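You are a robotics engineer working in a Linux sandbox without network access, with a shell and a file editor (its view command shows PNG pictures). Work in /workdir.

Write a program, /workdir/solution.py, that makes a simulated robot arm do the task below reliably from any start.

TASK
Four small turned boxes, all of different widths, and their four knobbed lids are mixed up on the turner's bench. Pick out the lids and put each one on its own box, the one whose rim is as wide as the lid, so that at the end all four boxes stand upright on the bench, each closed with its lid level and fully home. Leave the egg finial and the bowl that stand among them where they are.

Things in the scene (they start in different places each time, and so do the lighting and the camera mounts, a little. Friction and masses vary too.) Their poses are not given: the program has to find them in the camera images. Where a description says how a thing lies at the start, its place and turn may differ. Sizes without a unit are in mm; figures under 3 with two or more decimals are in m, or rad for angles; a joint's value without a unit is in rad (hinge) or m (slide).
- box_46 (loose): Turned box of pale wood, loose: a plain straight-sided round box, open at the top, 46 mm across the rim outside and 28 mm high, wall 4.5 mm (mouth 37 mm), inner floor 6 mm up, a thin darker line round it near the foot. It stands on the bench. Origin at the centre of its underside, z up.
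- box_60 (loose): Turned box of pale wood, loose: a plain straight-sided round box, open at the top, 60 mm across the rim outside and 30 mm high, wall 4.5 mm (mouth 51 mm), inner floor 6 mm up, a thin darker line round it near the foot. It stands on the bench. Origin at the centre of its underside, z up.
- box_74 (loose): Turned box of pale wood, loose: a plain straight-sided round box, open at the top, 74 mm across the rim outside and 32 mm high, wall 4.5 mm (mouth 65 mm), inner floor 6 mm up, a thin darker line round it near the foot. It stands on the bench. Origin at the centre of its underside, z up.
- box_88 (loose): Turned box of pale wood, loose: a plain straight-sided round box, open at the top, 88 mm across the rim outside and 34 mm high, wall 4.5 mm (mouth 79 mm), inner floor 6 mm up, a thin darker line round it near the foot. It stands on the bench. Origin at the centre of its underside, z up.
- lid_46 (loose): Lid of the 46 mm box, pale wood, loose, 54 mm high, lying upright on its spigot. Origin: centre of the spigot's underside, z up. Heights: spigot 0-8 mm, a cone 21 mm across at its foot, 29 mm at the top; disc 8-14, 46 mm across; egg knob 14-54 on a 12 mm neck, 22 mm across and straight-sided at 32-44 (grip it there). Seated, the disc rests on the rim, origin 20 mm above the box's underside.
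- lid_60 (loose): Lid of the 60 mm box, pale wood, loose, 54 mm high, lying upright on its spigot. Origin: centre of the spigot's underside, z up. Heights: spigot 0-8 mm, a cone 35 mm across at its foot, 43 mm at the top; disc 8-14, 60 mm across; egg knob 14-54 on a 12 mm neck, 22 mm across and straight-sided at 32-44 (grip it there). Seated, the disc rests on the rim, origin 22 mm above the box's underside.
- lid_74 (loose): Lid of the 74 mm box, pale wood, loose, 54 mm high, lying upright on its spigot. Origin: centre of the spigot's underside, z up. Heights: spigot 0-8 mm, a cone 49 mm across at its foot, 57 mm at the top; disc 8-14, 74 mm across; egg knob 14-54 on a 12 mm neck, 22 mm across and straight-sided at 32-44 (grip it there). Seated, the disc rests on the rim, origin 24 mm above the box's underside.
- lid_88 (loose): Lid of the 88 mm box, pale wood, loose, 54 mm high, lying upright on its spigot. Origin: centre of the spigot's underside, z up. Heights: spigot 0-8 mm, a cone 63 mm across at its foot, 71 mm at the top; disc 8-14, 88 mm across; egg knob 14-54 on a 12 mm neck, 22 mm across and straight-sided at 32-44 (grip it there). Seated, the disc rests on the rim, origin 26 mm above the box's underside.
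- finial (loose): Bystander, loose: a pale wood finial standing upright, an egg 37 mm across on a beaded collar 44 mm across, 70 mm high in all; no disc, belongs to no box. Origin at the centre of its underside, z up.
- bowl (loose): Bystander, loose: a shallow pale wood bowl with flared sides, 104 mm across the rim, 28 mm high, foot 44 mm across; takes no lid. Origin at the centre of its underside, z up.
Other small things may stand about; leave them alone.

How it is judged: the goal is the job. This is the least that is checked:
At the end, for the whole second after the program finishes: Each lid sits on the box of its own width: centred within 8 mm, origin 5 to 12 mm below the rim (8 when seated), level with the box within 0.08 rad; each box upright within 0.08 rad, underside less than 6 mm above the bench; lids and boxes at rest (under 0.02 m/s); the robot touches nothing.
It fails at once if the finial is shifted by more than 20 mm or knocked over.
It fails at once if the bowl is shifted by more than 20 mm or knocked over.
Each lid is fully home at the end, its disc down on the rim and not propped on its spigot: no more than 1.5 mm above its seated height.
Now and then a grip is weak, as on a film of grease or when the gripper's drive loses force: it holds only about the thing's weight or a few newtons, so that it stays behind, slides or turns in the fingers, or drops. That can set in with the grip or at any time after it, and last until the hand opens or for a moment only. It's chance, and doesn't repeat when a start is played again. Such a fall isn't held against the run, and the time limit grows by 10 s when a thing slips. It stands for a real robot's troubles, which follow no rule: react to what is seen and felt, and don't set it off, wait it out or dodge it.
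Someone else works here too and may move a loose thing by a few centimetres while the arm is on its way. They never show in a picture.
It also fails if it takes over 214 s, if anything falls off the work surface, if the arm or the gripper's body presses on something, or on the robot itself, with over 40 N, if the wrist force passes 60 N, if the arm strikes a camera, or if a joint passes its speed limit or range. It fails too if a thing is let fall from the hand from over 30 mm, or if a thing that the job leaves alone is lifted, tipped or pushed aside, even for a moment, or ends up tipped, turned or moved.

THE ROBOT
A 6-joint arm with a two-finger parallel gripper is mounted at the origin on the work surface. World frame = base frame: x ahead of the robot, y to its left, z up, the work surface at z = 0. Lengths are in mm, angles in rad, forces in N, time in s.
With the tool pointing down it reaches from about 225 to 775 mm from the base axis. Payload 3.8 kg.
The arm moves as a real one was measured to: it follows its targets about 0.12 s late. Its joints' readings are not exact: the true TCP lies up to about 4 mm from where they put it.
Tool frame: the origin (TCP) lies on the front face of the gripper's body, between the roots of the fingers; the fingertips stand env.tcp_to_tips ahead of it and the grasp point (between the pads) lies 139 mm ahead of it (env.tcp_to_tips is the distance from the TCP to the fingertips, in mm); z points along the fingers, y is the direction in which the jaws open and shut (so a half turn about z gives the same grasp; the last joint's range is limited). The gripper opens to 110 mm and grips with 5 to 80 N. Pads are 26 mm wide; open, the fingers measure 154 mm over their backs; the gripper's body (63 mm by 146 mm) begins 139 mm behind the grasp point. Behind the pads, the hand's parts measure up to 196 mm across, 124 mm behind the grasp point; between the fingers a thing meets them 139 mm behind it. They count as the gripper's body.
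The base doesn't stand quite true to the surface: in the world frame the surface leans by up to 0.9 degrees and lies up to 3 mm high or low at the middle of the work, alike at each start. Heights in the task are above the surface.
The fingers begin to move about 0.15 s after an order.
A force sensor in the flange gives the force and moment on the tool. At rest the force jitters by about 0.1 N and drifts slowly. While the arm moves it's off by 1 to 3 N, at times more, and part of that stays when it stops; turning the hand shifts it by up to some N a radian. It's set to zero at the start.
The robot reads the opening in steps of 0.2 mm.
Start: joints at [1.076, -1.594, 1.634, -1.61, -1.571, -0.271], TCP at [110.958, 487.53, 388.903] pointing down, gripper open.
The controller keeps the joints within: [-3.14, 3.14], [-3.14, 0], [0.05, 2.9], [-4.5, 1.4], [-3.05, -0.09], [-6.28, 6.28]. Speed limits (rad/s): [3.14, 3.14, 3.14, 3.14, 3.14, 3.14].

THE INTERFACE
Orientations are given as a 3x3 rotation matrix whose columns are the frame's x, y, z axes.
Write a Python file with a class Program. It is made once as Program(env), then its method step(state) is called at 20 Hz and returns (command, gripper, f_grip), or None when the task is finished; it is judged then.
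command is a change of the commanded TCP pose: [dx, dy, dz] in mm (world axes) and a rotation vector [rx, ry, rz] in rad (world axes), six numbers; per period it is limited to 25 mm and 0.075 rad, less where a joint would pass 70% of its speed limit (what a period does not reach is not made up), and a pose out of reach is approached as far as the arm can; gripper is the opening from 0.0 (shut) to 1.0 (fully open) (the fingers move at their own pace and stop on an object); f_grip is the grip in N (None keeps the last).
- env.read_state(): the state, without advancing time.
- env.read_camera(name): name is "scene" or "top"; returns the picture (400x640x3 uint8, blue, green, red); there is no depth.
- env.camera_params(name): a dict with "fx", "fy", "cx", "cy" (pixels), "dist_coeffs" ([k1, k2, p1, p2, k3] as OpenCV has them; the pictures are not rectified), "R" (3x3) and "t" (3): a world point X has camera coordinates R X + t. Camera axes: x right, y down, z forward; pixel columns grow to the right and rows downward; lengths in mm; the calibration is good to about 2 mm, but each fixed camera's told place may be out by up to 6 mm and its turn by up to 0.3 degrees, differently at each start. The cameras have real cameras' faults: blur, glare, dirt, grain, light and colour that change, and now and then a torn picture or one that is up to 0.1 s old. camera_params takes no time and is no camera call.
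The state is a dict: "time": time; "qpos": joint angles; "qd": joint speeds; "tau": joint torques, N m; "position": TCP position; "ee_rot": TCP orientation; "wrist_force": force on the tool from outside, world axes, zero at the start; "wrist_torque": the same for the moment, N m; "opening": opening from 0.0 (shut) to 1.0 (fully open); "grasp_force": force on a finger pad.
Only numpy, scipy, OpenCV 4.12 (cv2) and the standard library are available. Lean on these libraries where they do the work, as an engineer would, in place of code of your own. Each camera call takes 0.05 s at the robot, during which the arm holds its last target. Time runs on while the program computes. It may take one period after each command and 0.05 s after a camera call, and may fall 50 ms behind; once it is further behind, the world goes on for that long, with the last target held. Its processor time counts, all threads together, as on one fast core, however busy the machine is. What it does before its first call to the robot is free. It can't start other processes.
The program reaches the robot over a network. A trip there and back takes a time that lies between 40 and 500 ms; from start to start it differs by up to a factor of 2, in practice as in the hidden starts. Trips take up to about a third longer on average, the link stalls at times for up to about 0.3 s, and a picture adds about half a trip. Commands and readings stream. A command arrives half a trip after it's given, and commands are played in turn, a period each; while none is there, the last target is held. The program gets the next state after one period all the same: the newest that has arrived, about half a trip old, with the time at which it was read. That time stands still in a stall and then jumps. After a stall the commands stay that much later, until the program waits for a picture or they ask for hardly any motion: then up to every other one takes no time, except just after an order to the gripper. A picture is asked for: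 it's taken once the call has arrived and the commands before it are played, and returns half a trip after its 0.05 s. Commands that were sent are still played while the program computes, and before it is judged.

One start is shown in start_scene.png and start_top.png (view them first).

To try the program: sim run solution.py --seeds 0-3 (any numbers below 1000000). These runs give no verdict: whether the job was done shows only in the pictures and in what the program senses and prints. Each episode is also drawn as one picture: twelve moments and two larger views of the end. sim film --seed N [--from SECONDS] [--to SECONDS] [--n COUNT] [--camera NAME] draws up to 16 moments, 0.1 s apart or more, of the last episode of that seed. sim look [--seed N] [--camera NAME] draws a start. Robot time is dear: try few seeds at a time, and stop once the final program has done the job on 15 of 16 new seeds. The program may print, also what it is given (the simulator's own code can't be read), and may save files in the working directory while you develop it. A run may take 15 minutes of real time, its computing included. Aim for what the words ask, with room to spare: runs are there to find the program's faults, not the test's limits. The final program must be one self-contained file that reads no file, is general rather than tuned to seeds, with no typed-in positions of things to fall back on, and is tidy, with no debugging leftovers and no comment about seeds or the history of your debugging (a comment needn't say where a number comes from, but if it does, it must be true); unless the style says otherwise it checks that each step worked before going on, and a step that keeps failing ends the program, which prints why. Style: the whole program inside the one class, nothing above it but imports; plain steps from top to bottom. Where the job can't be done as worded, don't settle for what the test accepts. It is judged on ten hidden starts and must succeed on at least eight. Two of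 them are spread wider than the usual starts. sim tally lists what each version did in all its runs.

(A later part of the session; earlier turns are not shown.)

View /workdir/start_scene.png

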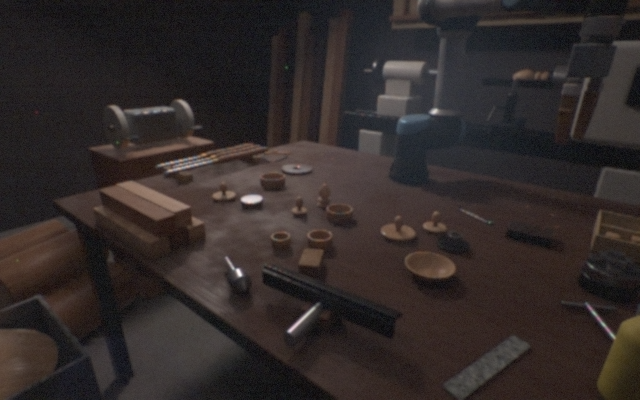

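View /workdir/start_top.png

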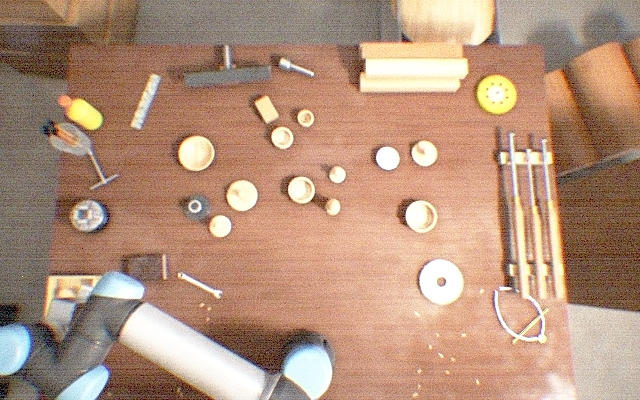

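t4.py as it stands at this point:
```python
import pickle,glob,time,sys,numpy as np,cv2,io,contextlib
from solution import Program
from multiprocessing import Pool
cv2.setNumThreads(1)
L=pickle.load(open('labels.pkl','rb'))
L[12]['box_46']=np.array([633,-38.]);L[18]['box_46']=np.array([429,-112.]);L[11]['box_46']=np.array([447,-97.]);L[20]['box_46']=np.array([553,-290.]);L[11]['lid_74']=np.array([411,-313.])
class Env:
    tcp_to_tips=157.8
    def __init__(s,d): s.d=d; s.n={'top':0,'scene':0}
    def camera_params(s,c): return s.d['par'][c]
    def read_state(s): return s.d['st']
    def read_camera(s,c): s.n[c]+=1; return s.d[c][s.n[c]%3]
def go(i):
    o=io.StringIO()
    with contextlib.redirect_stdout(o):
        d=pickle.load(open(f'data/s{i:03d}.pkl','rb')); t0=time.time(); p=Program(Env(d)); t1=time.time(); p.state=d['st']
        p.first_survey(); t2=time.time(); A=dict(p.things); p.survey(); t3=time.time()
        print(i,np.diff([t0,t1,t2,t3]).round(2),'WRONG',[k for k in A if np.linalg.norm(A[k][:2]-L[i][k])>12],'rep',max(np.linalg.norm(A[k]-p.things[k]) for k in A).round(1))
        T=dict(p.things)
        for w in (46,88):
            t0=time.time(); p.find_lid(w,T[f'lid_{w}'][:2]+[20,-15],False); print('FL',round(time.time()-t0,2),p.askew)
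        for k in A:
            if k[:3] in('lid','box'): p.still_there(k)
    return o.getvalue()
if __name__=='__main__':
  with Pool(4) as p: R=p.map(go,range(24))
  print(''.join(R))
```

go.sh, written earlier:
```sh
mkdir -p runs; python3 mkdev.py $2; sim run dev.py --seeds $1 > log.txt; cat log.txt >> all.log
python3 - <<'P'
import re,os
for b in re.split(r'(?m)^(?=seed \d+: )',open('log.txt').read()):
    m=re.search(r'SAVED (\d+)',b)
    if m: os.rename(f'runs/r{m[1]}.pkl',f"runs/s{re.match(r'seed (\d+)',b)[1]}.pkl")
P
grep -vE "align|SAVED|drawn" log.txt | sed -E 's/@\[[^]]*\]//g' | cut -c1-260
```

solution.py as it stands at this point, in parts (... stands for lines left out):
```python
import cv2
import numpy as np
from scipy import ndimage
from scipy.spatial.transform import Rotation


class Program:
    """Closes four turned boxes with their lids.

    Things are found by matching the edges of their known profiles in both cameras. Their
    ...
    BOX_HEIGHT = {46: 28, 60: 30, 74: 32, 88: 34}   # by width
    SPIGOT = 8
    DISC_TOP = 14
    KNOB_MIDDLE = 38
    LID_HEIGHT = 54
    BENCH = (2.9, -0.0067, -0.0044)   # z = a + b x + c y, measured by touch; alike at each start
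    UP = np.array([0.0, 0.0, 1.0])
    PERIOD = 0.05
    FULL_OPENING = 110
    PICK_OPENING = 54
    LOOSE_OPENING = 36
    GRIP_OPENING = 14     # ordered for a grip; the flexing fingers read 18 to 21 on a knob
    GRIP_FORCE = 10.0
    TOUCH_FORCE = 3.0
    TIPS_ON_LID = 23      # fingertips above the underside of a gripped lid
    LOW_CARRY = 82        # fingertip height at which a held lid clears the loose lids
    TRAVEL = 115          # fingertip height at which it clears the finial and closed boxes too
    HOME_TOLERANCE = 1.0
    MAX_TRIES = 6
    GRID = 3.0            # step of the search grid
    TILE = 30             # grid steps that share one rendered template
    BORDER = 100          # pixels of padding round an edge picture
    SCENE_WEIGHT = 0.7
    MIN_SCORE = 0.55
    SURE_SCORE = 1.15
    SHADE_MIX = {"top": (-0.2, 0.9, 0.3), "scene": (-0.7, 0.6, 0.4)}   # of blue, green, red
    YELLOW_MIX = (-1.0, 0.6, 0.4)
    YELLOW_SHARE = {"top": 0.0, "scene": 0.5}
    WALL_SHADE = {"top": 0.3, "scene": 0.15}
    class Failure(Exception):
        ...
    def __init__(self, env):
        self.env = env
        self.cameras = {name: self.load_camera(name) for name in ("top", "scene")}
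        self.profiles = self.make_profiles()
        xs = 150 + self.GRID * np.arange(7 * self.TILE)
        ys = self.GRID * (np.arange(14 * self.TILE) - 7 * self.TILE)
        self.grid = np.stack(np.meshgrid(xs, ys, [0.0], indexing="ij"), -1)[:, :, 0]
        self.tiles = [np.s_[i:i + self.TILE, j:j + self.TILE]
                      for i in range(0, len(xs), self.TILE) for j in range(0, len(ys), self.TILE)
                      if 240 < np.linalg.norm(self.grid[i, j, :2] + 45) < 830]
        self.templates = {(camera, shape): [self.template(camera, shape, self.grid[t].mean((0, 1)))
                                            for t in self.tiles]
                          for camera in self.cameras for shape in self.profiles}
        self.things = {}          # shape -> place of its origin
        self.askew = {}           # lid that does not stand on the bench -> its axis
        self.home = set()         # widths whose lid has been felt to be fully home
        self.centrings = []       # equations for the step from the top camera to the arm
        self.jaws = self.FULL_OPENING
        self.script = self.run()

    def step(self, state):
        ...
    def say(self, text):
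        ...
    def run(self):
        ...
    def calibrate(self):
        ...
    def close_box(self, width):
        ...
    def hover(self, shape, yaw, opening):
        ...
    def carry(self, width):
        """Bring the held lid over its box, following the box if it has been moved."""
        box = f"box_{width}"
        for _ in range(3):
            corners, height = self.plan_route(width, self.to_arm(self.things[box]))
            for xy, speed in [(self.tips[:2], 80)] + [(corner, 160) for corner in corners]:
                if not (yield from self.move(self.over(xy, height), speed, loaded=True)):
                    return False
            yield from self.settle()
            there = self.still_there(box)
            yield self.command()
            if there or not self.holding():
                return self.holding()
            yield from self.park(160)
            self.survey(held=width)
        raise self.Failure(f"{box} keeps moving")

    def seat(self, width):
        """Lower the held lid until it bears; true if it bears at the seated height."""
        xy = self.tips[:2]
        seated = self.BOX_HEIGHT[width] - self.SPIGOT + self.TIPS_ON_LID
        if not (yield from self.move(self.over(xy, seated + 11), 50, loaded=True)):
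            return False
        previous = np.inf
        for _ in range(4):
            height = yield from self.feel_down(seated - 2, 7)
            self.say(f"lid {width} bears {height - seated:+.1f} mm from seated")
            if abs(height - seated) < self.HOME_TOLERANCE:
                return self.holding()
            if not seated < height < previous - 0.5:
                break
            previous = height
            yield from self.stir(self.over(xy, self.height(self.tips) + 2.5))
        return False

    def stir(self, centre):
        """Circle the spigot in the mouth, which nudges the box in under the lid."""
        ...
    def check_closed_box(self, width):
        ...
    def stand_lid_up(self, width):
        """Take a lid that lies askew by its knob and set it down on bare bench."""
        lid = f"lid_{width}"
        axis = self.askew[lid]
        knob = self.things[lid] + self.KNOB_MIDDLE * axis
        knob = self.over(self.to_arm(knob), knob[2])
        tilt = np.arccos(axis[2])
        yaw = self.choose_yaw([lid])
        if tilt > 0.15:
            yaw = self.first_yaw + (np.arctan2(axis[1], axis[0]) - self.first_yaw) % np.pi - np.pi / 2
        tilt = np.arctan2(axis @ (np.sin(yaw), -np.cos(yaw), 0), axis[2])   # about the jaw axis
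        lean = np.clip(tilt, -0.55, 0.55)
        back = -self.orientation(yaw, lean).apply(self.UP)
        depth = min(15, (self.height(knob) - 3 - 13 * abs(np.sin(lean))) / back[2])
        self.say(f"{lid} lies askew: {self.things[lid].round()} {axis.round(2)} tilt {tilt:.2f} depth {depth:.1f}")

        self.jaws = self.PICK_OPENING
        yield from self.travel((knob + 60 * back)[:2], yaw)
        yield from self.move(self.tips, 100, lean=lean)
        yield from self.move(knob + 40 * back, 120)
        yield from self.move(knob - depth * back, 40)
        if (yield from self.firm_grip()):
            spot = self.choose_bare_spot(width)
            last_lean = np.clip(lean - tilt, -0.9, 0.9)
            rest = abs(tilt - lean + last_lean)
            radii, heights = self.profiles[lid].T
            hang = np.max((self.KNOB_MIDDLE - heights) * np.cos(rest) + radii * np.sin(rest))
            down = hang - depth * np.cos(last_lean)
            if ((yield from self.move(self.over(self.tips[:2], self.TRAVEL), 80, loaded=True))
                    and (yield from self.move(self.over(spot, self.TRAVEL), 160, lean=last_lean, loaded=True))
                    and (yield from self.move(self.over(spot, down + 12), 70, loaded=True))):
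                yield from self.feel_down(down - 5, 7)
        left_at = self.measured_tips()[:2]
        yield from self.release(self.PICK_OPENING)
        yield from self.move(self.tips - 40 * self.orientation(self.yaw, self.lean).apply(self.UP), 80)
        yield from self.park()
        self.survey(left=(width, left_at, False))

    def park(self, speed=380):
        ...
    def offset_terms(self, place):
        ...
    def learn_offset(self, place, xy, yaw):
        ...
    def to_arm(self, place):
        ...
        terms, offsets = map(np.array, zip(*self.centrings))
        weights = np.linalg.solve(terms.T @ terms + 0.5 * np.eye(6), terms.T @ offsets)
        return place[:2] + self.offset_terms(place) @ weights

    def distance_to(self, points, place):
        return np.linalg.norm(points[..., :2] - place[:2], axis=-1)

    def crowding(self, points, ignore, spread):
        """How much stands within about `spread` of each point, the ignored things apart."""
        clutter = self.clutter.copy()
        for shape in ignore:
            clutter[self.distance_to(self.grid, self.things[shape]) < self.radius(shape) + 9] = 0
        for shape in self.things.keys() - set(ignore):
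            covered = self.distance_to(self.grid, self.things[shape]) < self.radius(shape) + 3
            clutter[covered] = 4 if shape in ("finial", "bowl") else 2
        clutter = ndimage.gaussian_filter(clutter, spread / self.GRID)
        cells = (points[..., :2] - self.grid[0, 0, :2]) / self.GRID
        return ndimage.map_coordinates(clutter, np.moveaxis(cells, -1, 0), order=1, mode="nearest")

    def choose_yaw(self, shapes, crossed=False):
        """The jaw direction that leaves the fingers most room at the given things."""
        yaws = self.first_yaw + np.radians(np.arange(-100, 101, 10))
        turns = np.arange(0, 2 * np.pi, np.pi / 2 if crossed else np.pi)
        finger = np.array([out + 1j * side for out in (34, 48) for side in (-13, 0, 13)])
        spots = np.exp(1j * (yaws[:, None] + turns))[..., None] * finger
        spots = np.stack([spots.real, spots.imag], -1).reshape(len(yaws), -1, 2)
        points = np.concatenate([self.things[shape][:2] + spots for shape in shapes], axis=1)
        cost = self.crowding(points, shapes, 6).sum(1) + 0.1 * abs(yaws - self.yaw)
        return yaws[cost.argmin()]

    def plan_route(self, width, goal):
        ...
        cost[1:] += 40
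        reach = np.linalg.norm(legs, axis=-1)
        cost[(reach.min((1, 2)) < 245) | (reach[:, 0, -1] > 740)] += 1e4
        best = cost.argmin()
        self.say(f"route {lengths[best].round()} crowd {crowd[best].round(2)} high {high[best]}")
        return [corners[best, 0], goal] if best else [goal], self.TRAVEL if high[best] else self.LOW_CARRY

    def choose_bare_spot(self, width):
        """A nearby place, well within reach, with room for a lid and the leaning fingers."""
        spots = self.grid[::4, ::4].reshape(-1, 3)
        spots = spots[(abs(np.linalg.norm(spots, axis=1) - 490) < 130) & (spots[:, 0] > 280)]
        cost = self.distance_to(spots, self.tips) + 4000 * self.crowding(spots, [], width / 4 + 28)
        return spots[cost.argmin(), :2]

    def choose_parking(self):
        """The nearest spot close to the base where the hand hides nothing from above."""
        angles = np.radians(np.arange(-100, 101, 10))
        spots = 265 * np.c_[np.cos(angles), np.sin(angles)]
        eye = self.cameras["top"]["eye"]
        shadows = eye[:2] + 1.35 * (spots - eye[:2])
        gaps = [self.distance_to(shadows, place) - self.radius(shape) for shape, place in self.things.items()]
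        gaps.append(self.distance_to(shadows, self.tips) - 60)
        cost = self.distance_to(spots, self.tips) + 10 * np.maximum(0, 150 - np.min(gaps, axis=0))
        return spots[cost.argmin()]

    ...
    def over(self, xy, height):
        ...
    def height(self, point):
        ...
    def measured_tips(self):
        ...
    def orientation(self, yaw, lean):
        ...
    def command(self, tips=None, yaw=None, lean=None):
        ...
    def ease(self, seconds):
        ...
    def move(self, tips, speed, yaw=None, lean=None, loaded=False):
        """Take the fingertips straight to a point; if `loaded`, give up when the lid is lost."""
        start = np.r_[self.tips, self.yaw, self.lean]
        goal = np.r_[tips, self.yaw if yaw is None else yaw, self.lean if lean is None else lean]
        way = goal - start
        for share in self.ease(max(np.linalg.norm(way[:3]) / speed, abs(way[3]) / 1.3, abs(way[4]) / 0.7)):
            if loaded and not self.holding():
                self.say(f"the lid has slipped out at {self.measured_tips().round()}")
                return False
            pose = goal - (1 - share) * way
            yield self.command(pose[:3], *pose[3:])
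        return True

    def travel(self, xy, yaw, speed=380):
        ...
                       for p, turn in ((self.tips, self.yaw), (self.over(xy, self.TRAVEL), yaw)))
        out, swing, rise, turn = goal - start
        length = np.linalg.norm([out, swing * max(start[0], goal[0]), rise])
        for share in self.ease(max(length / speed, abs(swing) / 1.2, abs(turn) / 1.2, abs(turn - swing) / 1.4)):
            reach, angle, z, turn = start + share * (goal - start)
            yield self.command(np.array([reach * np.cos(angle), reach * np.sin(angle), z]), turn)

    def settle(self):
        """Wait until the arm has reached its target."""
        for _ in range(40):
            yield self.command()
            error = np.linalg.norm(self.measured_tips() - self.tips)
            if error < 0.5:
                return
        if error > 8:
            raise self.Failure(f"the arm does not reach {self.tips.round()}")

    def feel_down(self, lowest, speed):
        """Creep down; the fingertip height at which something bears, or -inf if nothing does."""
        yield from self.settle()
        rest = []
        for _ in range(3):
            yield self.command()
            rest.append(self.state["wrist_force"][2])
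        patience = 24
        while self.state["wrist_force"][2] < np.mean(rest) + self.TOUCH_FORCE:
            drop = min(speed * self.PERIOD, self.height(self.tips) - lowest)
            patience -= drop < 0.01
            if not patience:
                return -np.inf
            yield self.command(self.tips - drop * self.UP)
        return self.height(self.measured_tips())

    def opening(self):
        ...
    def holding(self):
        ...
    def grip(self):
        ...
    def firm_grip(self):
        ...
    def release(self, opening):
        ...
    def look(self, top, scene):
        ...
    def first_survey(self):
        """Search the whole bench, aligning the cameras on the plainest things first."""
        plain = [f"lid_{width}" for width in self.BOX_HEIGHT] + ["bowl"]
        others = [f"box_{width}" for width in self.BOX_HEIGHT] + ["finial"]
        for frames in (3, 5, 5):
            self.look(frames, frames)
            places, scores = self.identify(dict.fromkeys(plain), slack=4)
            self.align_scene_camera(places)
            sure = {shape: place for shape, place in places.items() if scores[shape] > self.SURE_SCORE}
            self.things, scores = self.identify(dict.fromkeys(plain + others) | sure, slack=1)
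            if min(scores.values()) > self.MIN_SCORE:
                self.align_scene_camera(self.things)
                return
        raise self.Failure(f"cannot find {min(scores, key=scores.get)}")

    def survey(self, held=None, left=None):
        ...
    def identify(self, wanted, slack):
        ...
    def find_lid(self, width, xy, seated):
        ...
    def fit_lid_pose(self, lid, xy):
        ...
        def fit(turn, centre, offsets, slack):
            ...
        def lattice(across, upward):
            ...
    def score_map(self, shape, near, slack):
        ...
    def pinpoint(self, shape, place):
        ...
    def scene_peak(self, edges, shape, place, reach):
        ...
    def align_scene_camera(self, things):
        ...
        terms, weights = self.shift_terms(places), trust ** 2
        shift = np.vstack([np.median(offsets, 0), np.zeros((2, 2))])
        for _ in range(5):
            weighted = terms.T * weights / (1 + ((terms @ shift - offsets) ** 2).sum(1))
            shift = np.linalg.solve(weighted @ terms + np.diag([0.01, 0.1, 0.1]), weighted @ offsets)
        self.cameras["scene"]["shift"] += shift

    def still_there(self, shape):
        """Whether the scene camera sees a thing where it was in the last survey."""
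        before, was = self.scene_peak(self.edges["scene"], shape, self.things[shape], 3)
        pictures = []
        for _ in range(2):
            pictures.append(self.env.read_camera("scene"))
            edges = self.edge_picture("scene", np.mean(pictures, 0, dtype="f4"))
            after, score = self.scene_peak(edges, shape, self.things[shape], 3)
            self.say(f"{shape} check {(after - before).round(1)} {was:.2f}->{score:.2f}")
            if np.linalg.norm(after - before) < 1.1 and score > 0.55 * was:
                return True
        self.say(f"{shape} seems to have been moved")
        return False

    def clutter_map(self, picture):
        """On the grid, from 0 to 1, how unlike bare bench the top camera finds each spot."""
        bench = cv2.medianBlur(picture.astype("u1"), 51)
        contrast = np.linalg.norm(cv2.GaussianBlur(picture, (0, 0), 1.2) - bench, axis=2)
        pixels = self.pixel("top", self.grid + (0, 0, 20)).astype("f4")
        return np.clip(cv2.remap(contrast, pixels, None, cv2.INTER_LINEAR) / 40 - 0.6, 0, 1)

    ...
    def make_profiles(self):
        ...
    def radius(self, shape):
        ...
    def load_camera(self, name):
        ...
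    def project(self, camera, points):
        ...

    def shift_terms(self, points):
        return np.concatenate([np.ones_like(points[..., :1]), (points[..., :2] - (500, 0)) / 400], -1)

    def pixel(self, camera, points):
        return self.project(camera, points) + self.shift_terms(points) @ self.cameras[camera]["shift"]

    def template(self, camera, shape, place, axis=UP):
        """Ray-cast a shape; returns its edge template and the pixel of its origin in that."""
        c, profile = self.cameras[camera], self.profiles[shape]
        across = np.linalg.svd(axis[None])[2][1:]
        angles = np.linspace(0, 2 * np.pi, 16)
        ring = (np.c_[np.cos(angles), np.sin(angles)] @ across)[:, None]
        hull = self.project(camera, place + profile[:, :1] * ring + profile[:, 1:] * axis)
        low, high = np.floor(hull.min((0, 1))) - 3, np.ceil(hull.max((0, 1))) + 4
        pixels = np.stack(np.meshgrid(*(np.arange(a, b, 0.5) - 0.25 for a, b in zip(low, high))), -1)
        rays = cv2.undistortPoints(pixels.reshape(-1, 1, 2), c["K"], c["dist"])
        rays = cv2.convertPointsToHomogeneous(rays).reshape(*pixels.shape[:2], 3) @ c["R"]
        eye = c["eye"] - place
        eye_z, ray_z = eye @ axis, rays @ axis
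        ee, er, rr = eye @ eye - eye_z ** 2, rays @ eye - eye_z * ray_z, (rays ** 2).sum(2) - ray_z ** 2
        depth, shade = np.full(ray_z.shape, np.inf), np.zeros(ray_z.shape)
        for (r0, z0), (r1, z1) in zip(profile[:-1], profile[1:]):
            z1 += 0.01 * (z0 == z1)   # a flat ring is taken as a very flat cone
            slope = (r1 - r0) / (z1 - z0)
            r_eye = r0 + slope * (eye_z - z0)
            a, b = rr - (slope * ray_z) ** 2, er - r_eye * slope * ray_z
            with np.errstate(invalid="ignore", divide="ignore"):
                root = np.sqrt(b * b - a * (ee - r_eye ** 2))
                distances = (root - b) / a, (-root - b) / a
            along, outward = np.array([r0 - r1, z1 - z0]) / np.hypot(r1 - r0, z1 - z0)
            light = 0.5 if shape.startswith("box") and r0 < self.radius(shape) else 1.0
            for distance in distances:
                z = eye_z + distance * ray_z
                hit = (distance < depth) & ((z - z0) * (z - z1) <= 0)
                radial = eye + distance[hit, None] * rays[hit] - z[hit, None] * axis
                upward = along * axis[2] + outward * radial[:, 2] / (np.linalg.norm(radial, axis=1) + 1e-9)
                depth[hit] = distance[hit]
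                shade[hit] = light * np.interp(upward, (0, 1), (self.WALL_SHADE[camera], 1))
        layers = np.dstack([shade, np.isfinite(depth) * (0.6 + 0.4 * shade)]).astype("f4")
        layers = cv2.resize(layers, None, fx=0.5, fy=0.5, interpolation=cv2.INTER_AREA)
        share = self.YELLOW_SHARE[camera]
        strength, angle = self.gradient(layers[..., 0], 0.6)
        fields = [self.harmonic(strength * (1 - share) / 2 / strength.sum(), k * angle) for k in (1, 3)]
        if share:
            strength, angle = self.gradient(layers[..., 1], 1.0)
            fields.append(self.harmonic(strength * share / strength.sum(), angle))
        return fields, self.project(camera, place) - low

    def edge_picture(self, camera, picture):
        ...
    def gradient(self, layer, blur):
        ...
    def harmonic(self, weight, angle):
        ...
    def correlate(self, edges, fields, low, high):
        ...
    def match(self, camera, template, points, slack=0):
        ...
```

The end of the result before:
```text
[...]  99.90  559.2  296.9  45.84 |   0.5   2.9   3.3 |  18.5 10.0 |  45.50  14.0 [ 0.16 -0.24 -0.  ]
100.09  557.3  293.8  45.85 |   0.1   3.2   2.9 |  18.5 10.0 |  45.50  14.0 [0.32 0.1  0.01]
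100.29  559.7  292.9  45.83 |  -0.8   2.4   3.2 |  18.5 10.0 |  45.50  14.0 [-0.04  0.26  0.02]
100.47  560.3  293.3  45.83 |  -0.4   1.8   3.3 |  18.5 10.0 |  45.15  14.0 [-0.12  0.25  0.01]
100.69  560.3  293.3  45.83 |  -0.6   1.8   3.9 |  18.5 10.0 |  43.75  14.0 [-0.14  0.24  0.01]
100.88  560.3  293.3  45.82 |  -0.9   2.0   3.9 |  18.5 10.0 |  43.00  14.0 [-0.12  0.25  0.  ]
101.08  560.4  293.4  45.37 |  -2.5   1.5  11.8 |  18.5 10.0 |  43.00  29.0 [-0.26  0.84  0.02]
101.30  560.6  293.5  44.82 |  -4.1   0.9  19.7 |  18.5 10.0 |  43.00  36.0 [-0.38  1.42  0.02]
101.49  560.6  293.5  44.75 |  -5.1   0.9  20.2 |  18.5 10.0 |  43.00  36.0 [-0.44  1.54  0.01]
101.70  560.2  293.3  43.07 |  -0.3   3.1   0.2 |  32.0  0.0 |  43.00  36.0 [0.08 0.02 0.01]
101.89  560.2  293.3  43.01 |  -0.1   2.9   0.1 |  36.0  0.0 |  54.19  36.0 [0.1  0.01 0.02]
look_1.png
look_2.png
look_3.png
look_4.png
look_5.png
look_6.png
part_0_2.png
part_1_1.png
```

```bash
cd /workdir; python3 - <<'E'
s=open('solution.py').read()
old=s[s.index("        previous = np.inf"):s.index("    def stir(")]
s=s.replace(old,'''        height = yield from self.feel_down(seated - 2, 7)
        self.say(f"lid {width} bears {height - seated:+.1f} mm from seated")
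        if abs(height - seated) < self.HOME_TOLERANCE:
            return self.holding()
        for _ in range(2):   # it is propped on its spigot, or it has slid in the fingers
            if height > seated + self.HOME_TOLERANCE:
                yield from self.stir(self.over(xy, height + 1.5))
                height = yield from self.feel_down(seated - 2, 7)
                self.say(f"again {height - seated:+.1f}")
        return False

''').replace("true if it bears at the seated height.","true if it at once bears at the seated height.")
s=s.replace("there = self.still_there(box)","there = self.still_there(box, held=f\"lid_{width}\")")
old=s[s.index("    def still_there("):s.index("    def clutter_map(")]
s=s.replace(old,'''    def still_there(self, shape, held=None):
        """Whether the scene camera sees a thing where it was in the last survey."""
        place = self.things[shape]
        if self.doubted is not None and np.linalg.norm(place - self.doubted) < 3:
            self.doubted = None   # the survey that followed the doubt found it unmoved
            return True
        seen = np.ones(self.edges["scene"][0].shape[:2] + (1,), "f4")
        if held:
            lid = place + (self.height(self.tips) - self.TIPS_ON_LID) * self.UP
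            outline = self.pixel("scene", self.surface_points(held, lid, self.UP)) + self.BORDER
            outline = cv2.convexHull(outline.round().astype("i4"))
            cv2.fillConvexPoly(seen, outline, 0)
            cv2.polylines(seen, [outline], True, 0, 3)
        before, was = self.scene_peak([e * seen for e in self.edges["scene"]], shape, place, 3)
        pictures = []
        for _ in range(2):
            pictures.append(self.env.read_camera("scene"))
            edges = self.edge_picture("scene", np.mean(pictures, 0, dtype="f4"))
            after, score = self.scene_peak([e * seen for e in edges], shape, place, 3)
            self.say(f"{shape} check {(after - before).round(1)} {was:.2f}->{score:.2f}")
            if np.linalg.norm(after - before) < 1.1 and score > 0.55 * was:
                return True
        self.say(f"{shape} seems to have been moved")
        self.doubted = place
        return False

''')
old=s[s.index("        across = np.linalg.svd"):s.index("        pixels = np.stack(np.meshgrid(*(np.arange(a, b")]
s=s.replace(old,'''        outline = self.project(camera, self.surface_points(shape, place, axis))
        low, high = np.floor(outline.min(0)) - 3, np.ceil(outline.max(0)) + 4
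''').replace("    def template(self",'''    def surface_points(self, shape, place, axis):
        radii, heights = self.profiles[shape].T[..., None, None]
        angles = np.linspace(0, 2 * np.pi, 24)
        ring = np.c_[np.cos(angles), np.sin(angles)] @ np.linalg.svd(axis[None])[2][1:]
        return (place + radii * ring + heights * axis).reshape(-1, 3)

    def template(self''')
s=s.replace("        self.centrings = []","        self.doubted = None       # place of the last thing that seemed to have been moved\n        self.centrings = []")
open('solution.py','w').write(s)
E
cat > mess.py <<'E'
    def calibrate(s):
        yield from super().calibrate()
        k=int(abs(s.env.camera_params('top')['t'][0])*1e6)%4
        rng=np.random.default_rng(int(abs(s.env.camera_params('top')['t'][0])*1e6))
        for w,mode in PLAN:
            lid,box=f'lid_{w}',f'box_{w}'
            print('MESS',w,mode)
            yield from s.hover(lid,s.first_yaw+rng.uniform(-1.5,1.5),54)
            yield from s.move(s.over(s.tips[:2],23),70)
            yield from s.firm_grip()
            yield from s.move(s.over(s.tips[:2],115),120)
            if mode=='D':
                a=rng.uniform(0,6.28); xy=s.to_arm(s.things[box])+rng.uniform(.25,.6)*w*np.array([np.cos(a),np.sin(a)])
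                yield from s.move(s.over(xy,115),250); yield from s.move(s.over(xy,23+s.BOX_HEIGHT[w]+2),80)
                yield from s.release(80)
            else:
                L=rng.choice([-1,1])*(.65 if mode=='B' else 1.12)
                xy=s.choose_bare_spot(w)
                r,h=s.profiles[lid].T; hang=np.max((23-h)*np.cos(L)+r*np.sin(abs(L)))
                yield from s.move(s.over(xy,115),250,lean=L); yield from s.move(s.over(xy,hang+(1 if mode=='B' else 7)),80)
                yield from s.release(70)
            yield from s.park(); s.survey(left=(w,xy,False))
            for _ in range(3):
                if lid in s.askew: yield from s.stand_lid_up(w)
        raise s.Failure('test over')
E
(cat mess.py; echo "PLAN=[(46,'B'),(74,'D'),(46,'C')]") > m1.py; bash go.sh 1,7 m1.py
```

```text
seed 1: ran (125.48 s, 16.35 s of it while the program computed)
  peaks (forces smoothed over 0.04 s; joint_speed as a share of its limit): {'wrist_N': 21.22, 'joint_speed': 0.65}
  printed:
      15.9 s  lid_74 check [-0.2 -0.2] 0.89->0.85
      19.2 s  grip 19.2 10.0
      23.1 s  grip 19.2 10.0
      28.8 s  residual along jaw -6.2 
      28.8 s  residual along jaw -9.0 
    MESS 46 B
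      31.2 s  lid_46 check [ 0.  -0.2] 0.84->0.78
      34.3 s  grip 19.2 10.0
      45.0 s  find lid_46: standing 1.07 [ 558. -153.    0.] closed 0.86 pose 1.35 [ 564. -149.    7.] [-0.54 -0.17  0.83]
      45.0 s  lid_46 lies askew: [ 564. -149.    7.] [-0.54 -0.17  0.83] tilt -0.60 depth 15.0
      52.7 s  grip 19.2 10.0
      67.2 s  find lid_46: standing 1.27 [ 420. -429.    0.] closed 0.84 pose 1.31 [ 420. -430.   -2.] [0.   0.04 1.  ]
    MESS 74 D
      72.3 s  lid_74 check [ 0.  -0.2] 0.90->0.85
      75.7 s  grip 18.7 9.0
      84.3 s  find lid_74: standing 0.60 [504. -57.   0.] closed 0.98 pose 1.19 [498. -55.  31.] [-0.03  0.04  1.  ]
      84.3 s  lid_74 lies askew: [498. -55.  31.] [-0.03  0.04  1.  ] tilt 0.04 depth 15.0
      91.3 s  grip 18.5 10.0
     104.6 s  find lid_74: standing 1.48 [552. 135.   0.] closed 1.05 pose 1.49 [553. 135.  -0.] [-0.07 -0.    1.  ]
    MESS 46 C
     109.7 s  lid_46 check [0.  0.2] 0.66->0.66
     112.8 s  grip 18.5 10.0
    Stopped: the arm does not reach [ 133. -229.  118.]
seed 7: ran (170.27 s, 23.46 s of it while the program computed)
  peaks (forces smoothed over 0.04 s; joint_speed as a share of its limit): {'wrist_N': 23.05, 'joint_speed': 0.66}
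  printed:
      15.3 s  lid_74 check [0. 0.] 0.82->0.79
      18.3 s  grip 19.2 10.0
      21.7 s  grip 19.2 10.0
      26.8 s  residual along jaw +0.7 
      26.8 s  residual along jaw -1.1 
    MESS 46 B
      30.6 s  lid_46 check [-0.2  0. ] 0.76->0.77
      33.4 s  grip 19.2 10.0
      43.0 s  find lid_46: standing 0.90 [ 519. -126.    0.] closed 0.93 pose 1.45 [ 510. -126.    6.] [ 0.61 -0.03  0.8 ]
      43.0 s  lid_46 lies askew: [ 510. -126.    6.] [ 0.61 -0.03  0.8 ] tilt 0.65 depth 15.0
      51.3 s  grip 18.5 10.0
      65.7 s  find lid_46: standing 1.36 [ 612. -129.    0.] closed 0.91 pose 1.41 [ 614. -128.    0.] [0. 0. 1.]
    MESS 74 D
      70.2 s  lid_74 check [0. 0.] 0.81->0.75
      73.0 s  grip 18.5 10.0
      81.7 s  find lid_74: standing 0.59 [ 426. -384.    0.] closed 0.88 pose 1.27 [479. 432.  30.] [ 0.   -0.36  0.93]
      81.7 s  lid_74 lies askew: [479. 432.  30.] [ 0.   -0.36  0.93] tilt -0.37 depth 15.0
      89.1 s  grip 18.5 10.0
     102.1 s  find lid_74: standing 1.29 [297. 474.   0.] closed 0.93 pose 1.50 [293. 471.   5.] [ 0.26 -0.    0.97]
     102.1 s  lid_74 lies askew: [293. 471.   5.] [ 0.26 -0.    0.97] tilt 0.26 depth 15.0
     110.0 s  grip 18.5 10.0
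     122.0 s  find lid_74: standing 1.32 [282. 267.   0.] closed 0.93 pose 1.36 [283. 269.  -2.] [0. 0. 1.]
    MESS 46 C
     127.8 s  lid_46 check [0. 0.] 0.71->0.76
     130.5 s  grip 18.5 10.0
     143.2 s  find lid_46: standing 0.88 [597. -30.   0.] closed 0.93 pose 1.41 [589. -33.   7.] [0.47 0.32 0.82]
     143.2 s  lid_46 lies askew: [589. -33.   7.] [0.47 0.32 0.82] tilt 0.60 depth 15.0
     151.7 s  grip 18.5 10.0
     167.0 s  find lid_46: standing 1.32 [ 600. -138.    0.] closed 0.94 pose 1.35 [ 600. -137.   -1.] [-0.03 -0.04  1.  ]
    Stopped: test over
2 run
```

```bash
cd /workdir; cat > show.py <<'E'
import pickle,sys,numpy as np,cv2
from t4 import Env
from solution import Program
d=pickle.load(open(f'runs/s{sys.argv[1]}.pkl','rb'))
p=Program.__new__(Program); p.env=Env(d); p.cameras={n:p.load_camera(n) for n in('top','scene')}
xs=150+3.*np.arange(210); ys=3.*(np.arange(420)-210); p.grid=np.stack(np.meshgrid(xs,ys,[0.],indexing='ij'),-1)[:,:,0]
rows=[]
for t in map(float,sys.argv[2:]):
    g=lambda c:min((q for q in d['pics'] if q[1]==c),key=lambda q:abs(q[0]-t))[2]
    a,b=g('top'),g('scene'); c=p.clutter_map(a.astype('f4'))[::-1,::-1]
    b=np.clip(b*(100/b[150:300,200:450].mean()),0,255).astype('u1')
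    rows.append(np.hstack([a[60:340,90:550],b[90:370,130:590],cv2.resize(np.dstack([c*255]*3).astype('u1'),(560,280))]))
cv2.imwrite('z.png',cv2.resize(np.vstack(rows),None,fx=1.3,fy=1.3,interpolation=cv2.INTER_CUBIC))
E
python3 show.py 7 43 81 102 143
```

View /workdir/z.png

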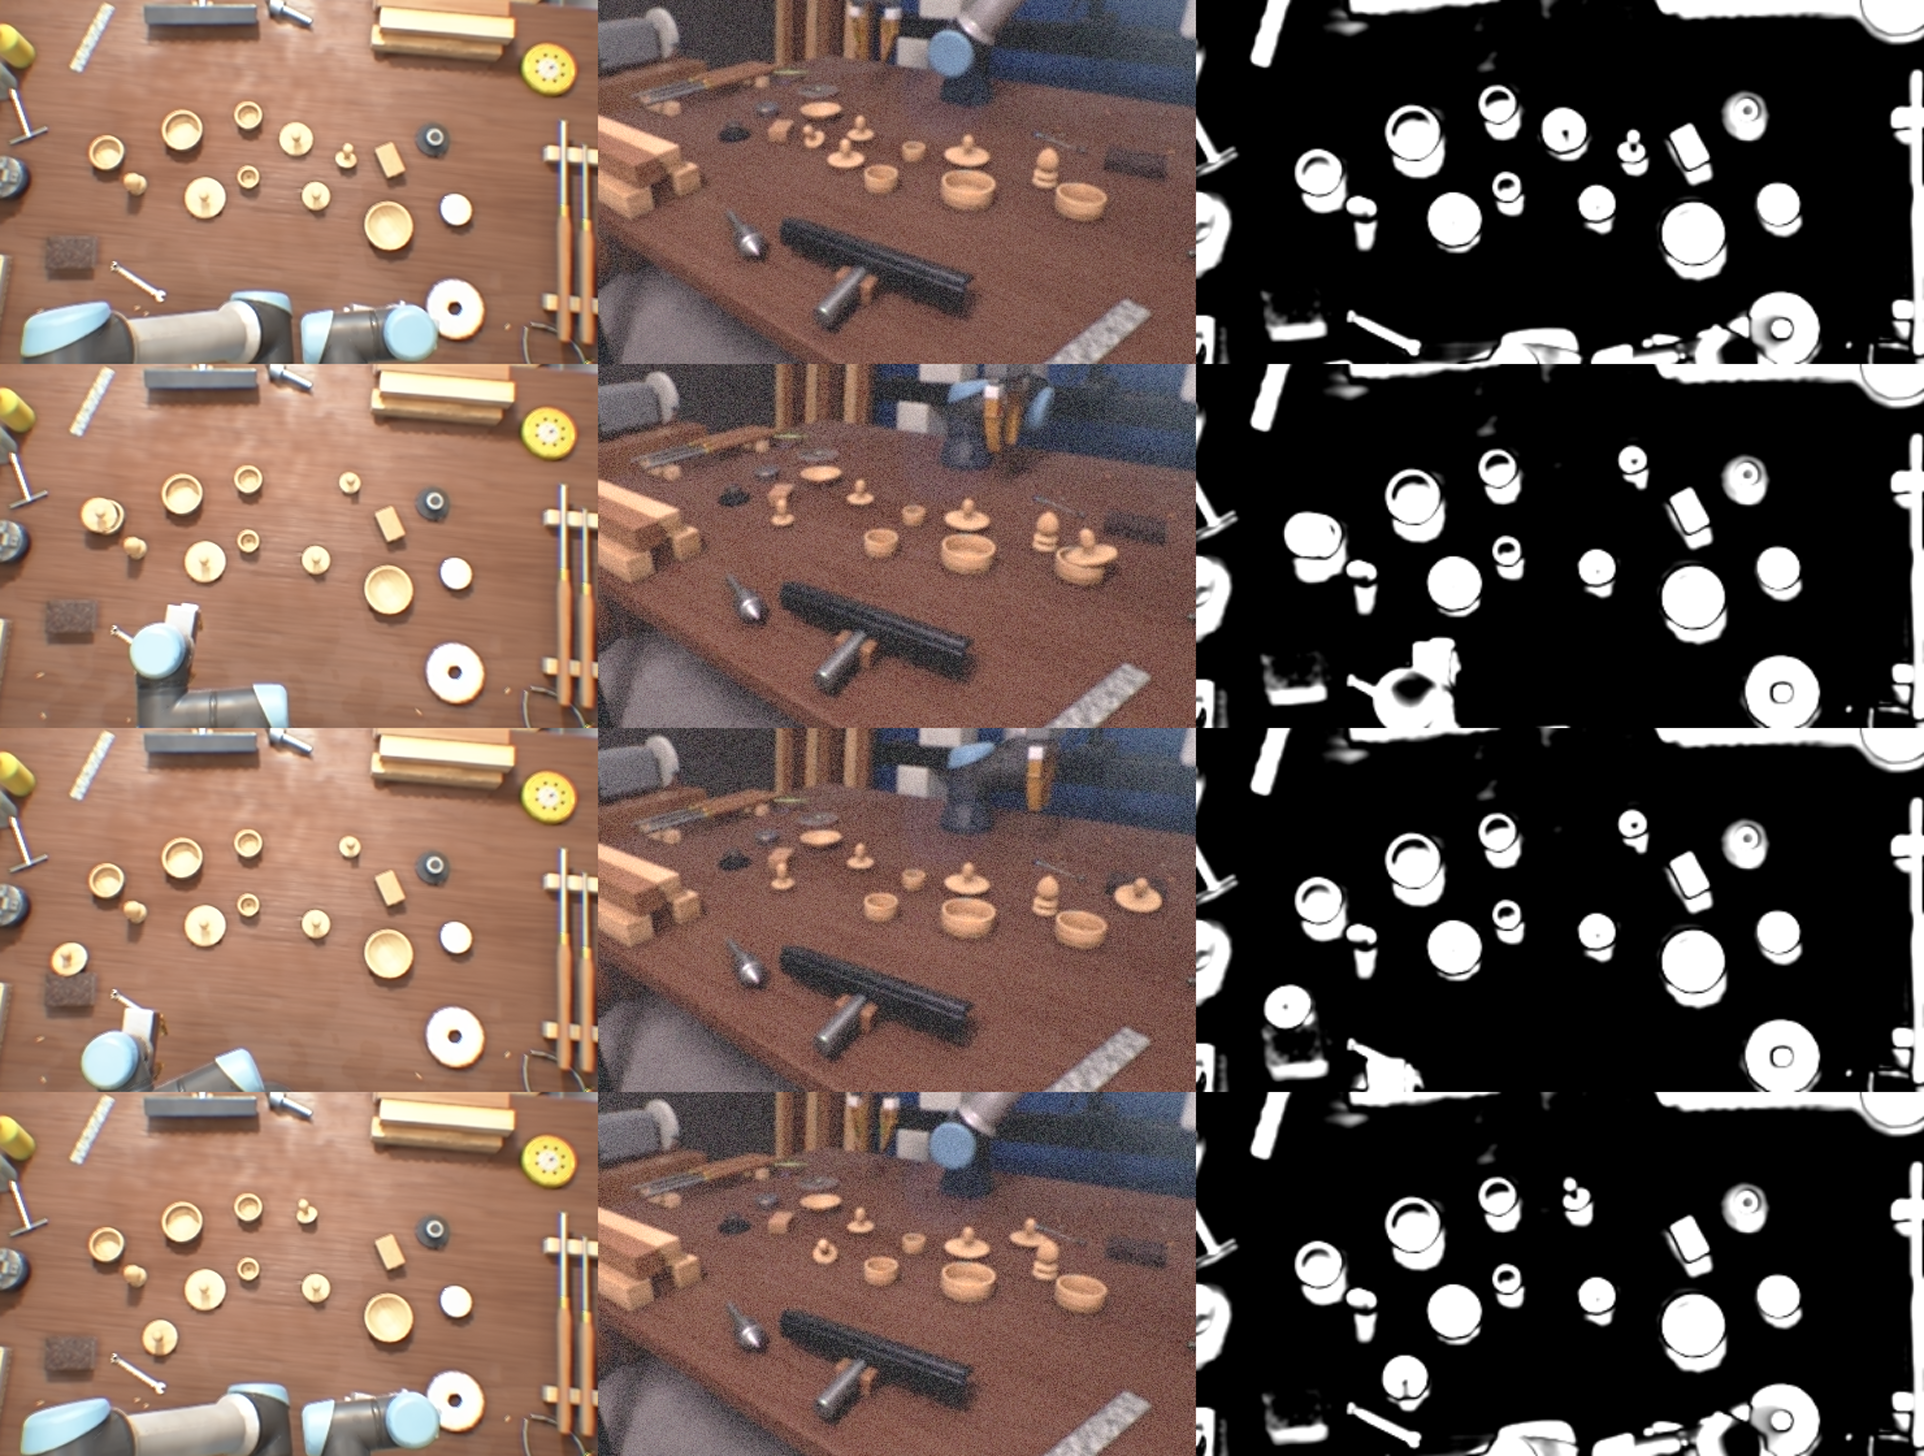

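```bash
cd /workdir; python3 - <<'E'
s=open('solution.py').read()
old=s[s.index("    def crowding("):s.index("    def choose_yaw(")]
s=s.replace(old,'''    def occupancy(self, ignore):
        """On the grid, 0 for bare bench and more the worse it is to hit what stands there."""
        clutter = self.clutter.copy()
        for shape in ignore:
            clutter[self.distance_to(self.grid, self.things[shape]) < self.radius(shape) + 9] = 0
        for shape in self.things.keys() - set(ignore):
            covered = self.distance_to(self.grid, self.things[shape]) < self.radius(shape) + 3
            clutter[covered] = 4 if shape in ("finial", "bowl") else 2
        return clutter

    def crowding(self, points, ignore, spread):
        """How much stands within about `spread` of each point, the ignored things apart."""
        blurred = ndimage.gaussian_filter(self.occupancy(ignore), spread / self.GRID)
        cells = (points - self.grid[0, 0, :2]) / self.GRID
        return ndimage.map_coordinates(blurred, np.moveaxis(cells, -1, 0), order=1, mode="nearest")

''')
old=s[s.index("    def choose_bare_spot("):s.index("    def choose_parking(")]
s=s.replace(old,'''    def choose_bare_spot(self, width):
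        """A nearby place among the things with room for a lid and the leaning fingers."""
        bare = ndimage.median_filter(self.occupancy([]), 3) < 0.5
        room = self.GRID * ndimage.distance_transform_edt(bare)
        merit = np.minimum(room, width / 2 + 45) - 0.03 * self.distance_to(self.grid, self.tips)
        merit[self.work_area.find_simplex(self.grid[..., :2]) < 0] = -np.inf
        return self.grid.reshape(-1, 3)[merit.argmax(), :2]

''')
s=s.replace("from scipy.spatial.transform","from scipy.spatial import Delaunay\nfrom scipy.spatial.transform")
s=s.replace("""                self.align_scene_camera(self.things)
""","""                self.align_scene_camera(self.things)
                self.work_area = Delaunay([place[:2] for place in self.things.values()])
""")
old=s[s.index("    def settle("):s.index("    def feel_down(")]
s=s.replace(old,'''    def settle(self):
        """Wait until the arm is at its target, making up any motion that the controller cut."""
        for _ in range(3):
            for _ in range(40):
                yield self.command()
                error = np.linalg.norm(self.measured_tips() - self.tips)
                if error < 0.5:
                    return
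            if error < 3:   # the arm gives a little where it presses
                return
            wanted = self.orientation(self.yaw, self.lean)
            shift = self.tips - self.env.tcp_to_tips * wanted.apply(self.UP) - self.state["position"]
            turn = (wanted * Rotation.from_matrix(self.state["ee_rot"]).inv()).as_rotvec()
            for share in np.diff(self.ease(error / 100), prepend=0):
                yield share * np.r_[shift, turn]
        raise self.Failure(f"the arm does not reach {self.tips.round()}")

''')
s=s.replace("abs(way[4]) / 0.7","abs(way[4]) / 0.6")
s=s.replace("""        yield from self.move(knob + 40 * back, 120)
""","""        yield from self.move(knob + 40 * back, 120)
        yield from self.settle()
""")
open('solution.py','w').write(s)
m=open('mess.py').read()
m=m.replace("            yield from s.hover(lid,s.first_yaw","""            if mode=='K':
                xy=s.choose_bare_spot(w+60); yield from s.hover(lid,s.choose_yaw([lid]),54)
                yield from s.move(s.over(s.tips[:2],23),70); yield from s.firm_grip(); yield from s.move(s.over(s.tips[:2],115),120)
                L=rng.choice([-1,1])*1.25
                yield from s.move(s.over(xy,140),200); yield from s.move(s.tips,100,lean=L); yield from s.move(s.over(xy,w/2+20),80)
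                s.jaws=70
                for _ in range(30): yield s.command()
                yield from s.park(); s.survey(left=(w,xy,False))
                for _ in range(3):
                    if lid in s.askew: yield from s.stand_lid_up(w)
                continue
            yield from s.hover(lid,s.first_yaw""")
open('mess.py','w').write(m)
E
(cat mess.py; echo "PLAN=[(46,'K'),(46,'D'),(60,'K')]") > m1.py; bash go.sh 1,7 m1.py
```

```text
seed 1: stopped at 55.73 s: the arm or the gripper's body pressed on something with over 40 N (55.73 s, 11.19 s of it while the program computed)
  peaks (forces smoothed over 0.04 s; joint_speed as a share of its limit): {'wrist_N': 2.46, 'joint_speed': 0.4}
  printed:
      16.2 s  lid_74 check [-0.4  0. ] 0.89->0.82
      19.7 s  grip 20.6 1.5
      23.7 s  grip 20.6 1.5
      29.5 s  residual along jaw -7.7 
      29.5 s  residual along jaw +7.7 
    MESS 46 K
      32.0 s  lid_46 check [0. 0.] 0.84->0.80
      35.0 s  grip 18.5 10.0
      49.6 s  find lid_46: standing 0.95 [282. -24.   0.] closed 0.81 pose 1.31 [288. -30.   8.] [-0.47  0.35  0.81]
      49.6 s  lid_46 lies askew: [288. -30.   8.] [-0.47  0.35  0.81] tilt 0.63 depth 15.0
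seed 7: ran (131.52 s, 18.91 s of it while the program computed)
  peaks (forces smoothed over 0.04 s; joint_speed as a share of its limit): {'wrist_N': 16.92, 'joint_speed': 0.57}
  printed:
      15.3 s  lid_74 check [0. 0.] 0.83->0.79
      18.2 s  grip 19.2 10.0
      21.6 s  grip 19.2 10.0
      26.8 s  residual along jaw +0.7 
      26.8 s  residual along jaw -1.1 
    MESS 46 K
      30.3 s  lid_46 check [0.4 0. ] 0.76->0.77
      33.1 s  grip 19.2 10.0
      49.0 s  find lid_46: standing 0.92 [ 474. -114.    0.] closed 0.92 pose 1.34 [ 481. -118.    8.] [-0.63  0.11  0.77]
      49.0 s  lid_46 lies askew: [ 481. -118.    8.] [-0.63  0.11  0.77] tilt -0.69 depth 15.0
      59.0 s  grip 19.2 10.0
      72.4 s  find lid_46: standing 1.33 [ 573. -114.    0.] closed 0.94 pose 1.35 [ 574. -114.   -1.] [-0.03 -0.04  1.  ]
    MESS 46 D
      76.8 s  lid_46 check [0. 0.] 0.77->0.75
      79.5 s  grip 19.2 10.0
      87.2 s  find lid_46: standing 0.66 [ 513. -234.    0.] closed 1.07 pose 1.25 [442.  86.  28.] [0.43 0.14 0.89]
      87.2 s  lid_46 lies askew: [442.  86.  28.] [0.43 0.14 0.89] tilt 0.47 depth 15.0
      95.0 s  grip 19.2 10.0
     107.1 s  find lid_46: standing 1.34 [ 510. -120.    0.] closed 0.93 pose 1.35 [ 513. -120.   -1.] [-0.03 -0.04  1.  ]
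    MESS 60 K
     111.0 s  lid_60 check [-0.2  0. ] 0.74->0.74
     113.7 s  grip 19.2 10.0
     128.1 s  find lid_60: standing 1.37 [ 690. -123.    0.] closed 0.97 pose 1.41 [ 688. -123.    1.] [0.04 0.   1.  ]
    Stopped: test over
2 run
```

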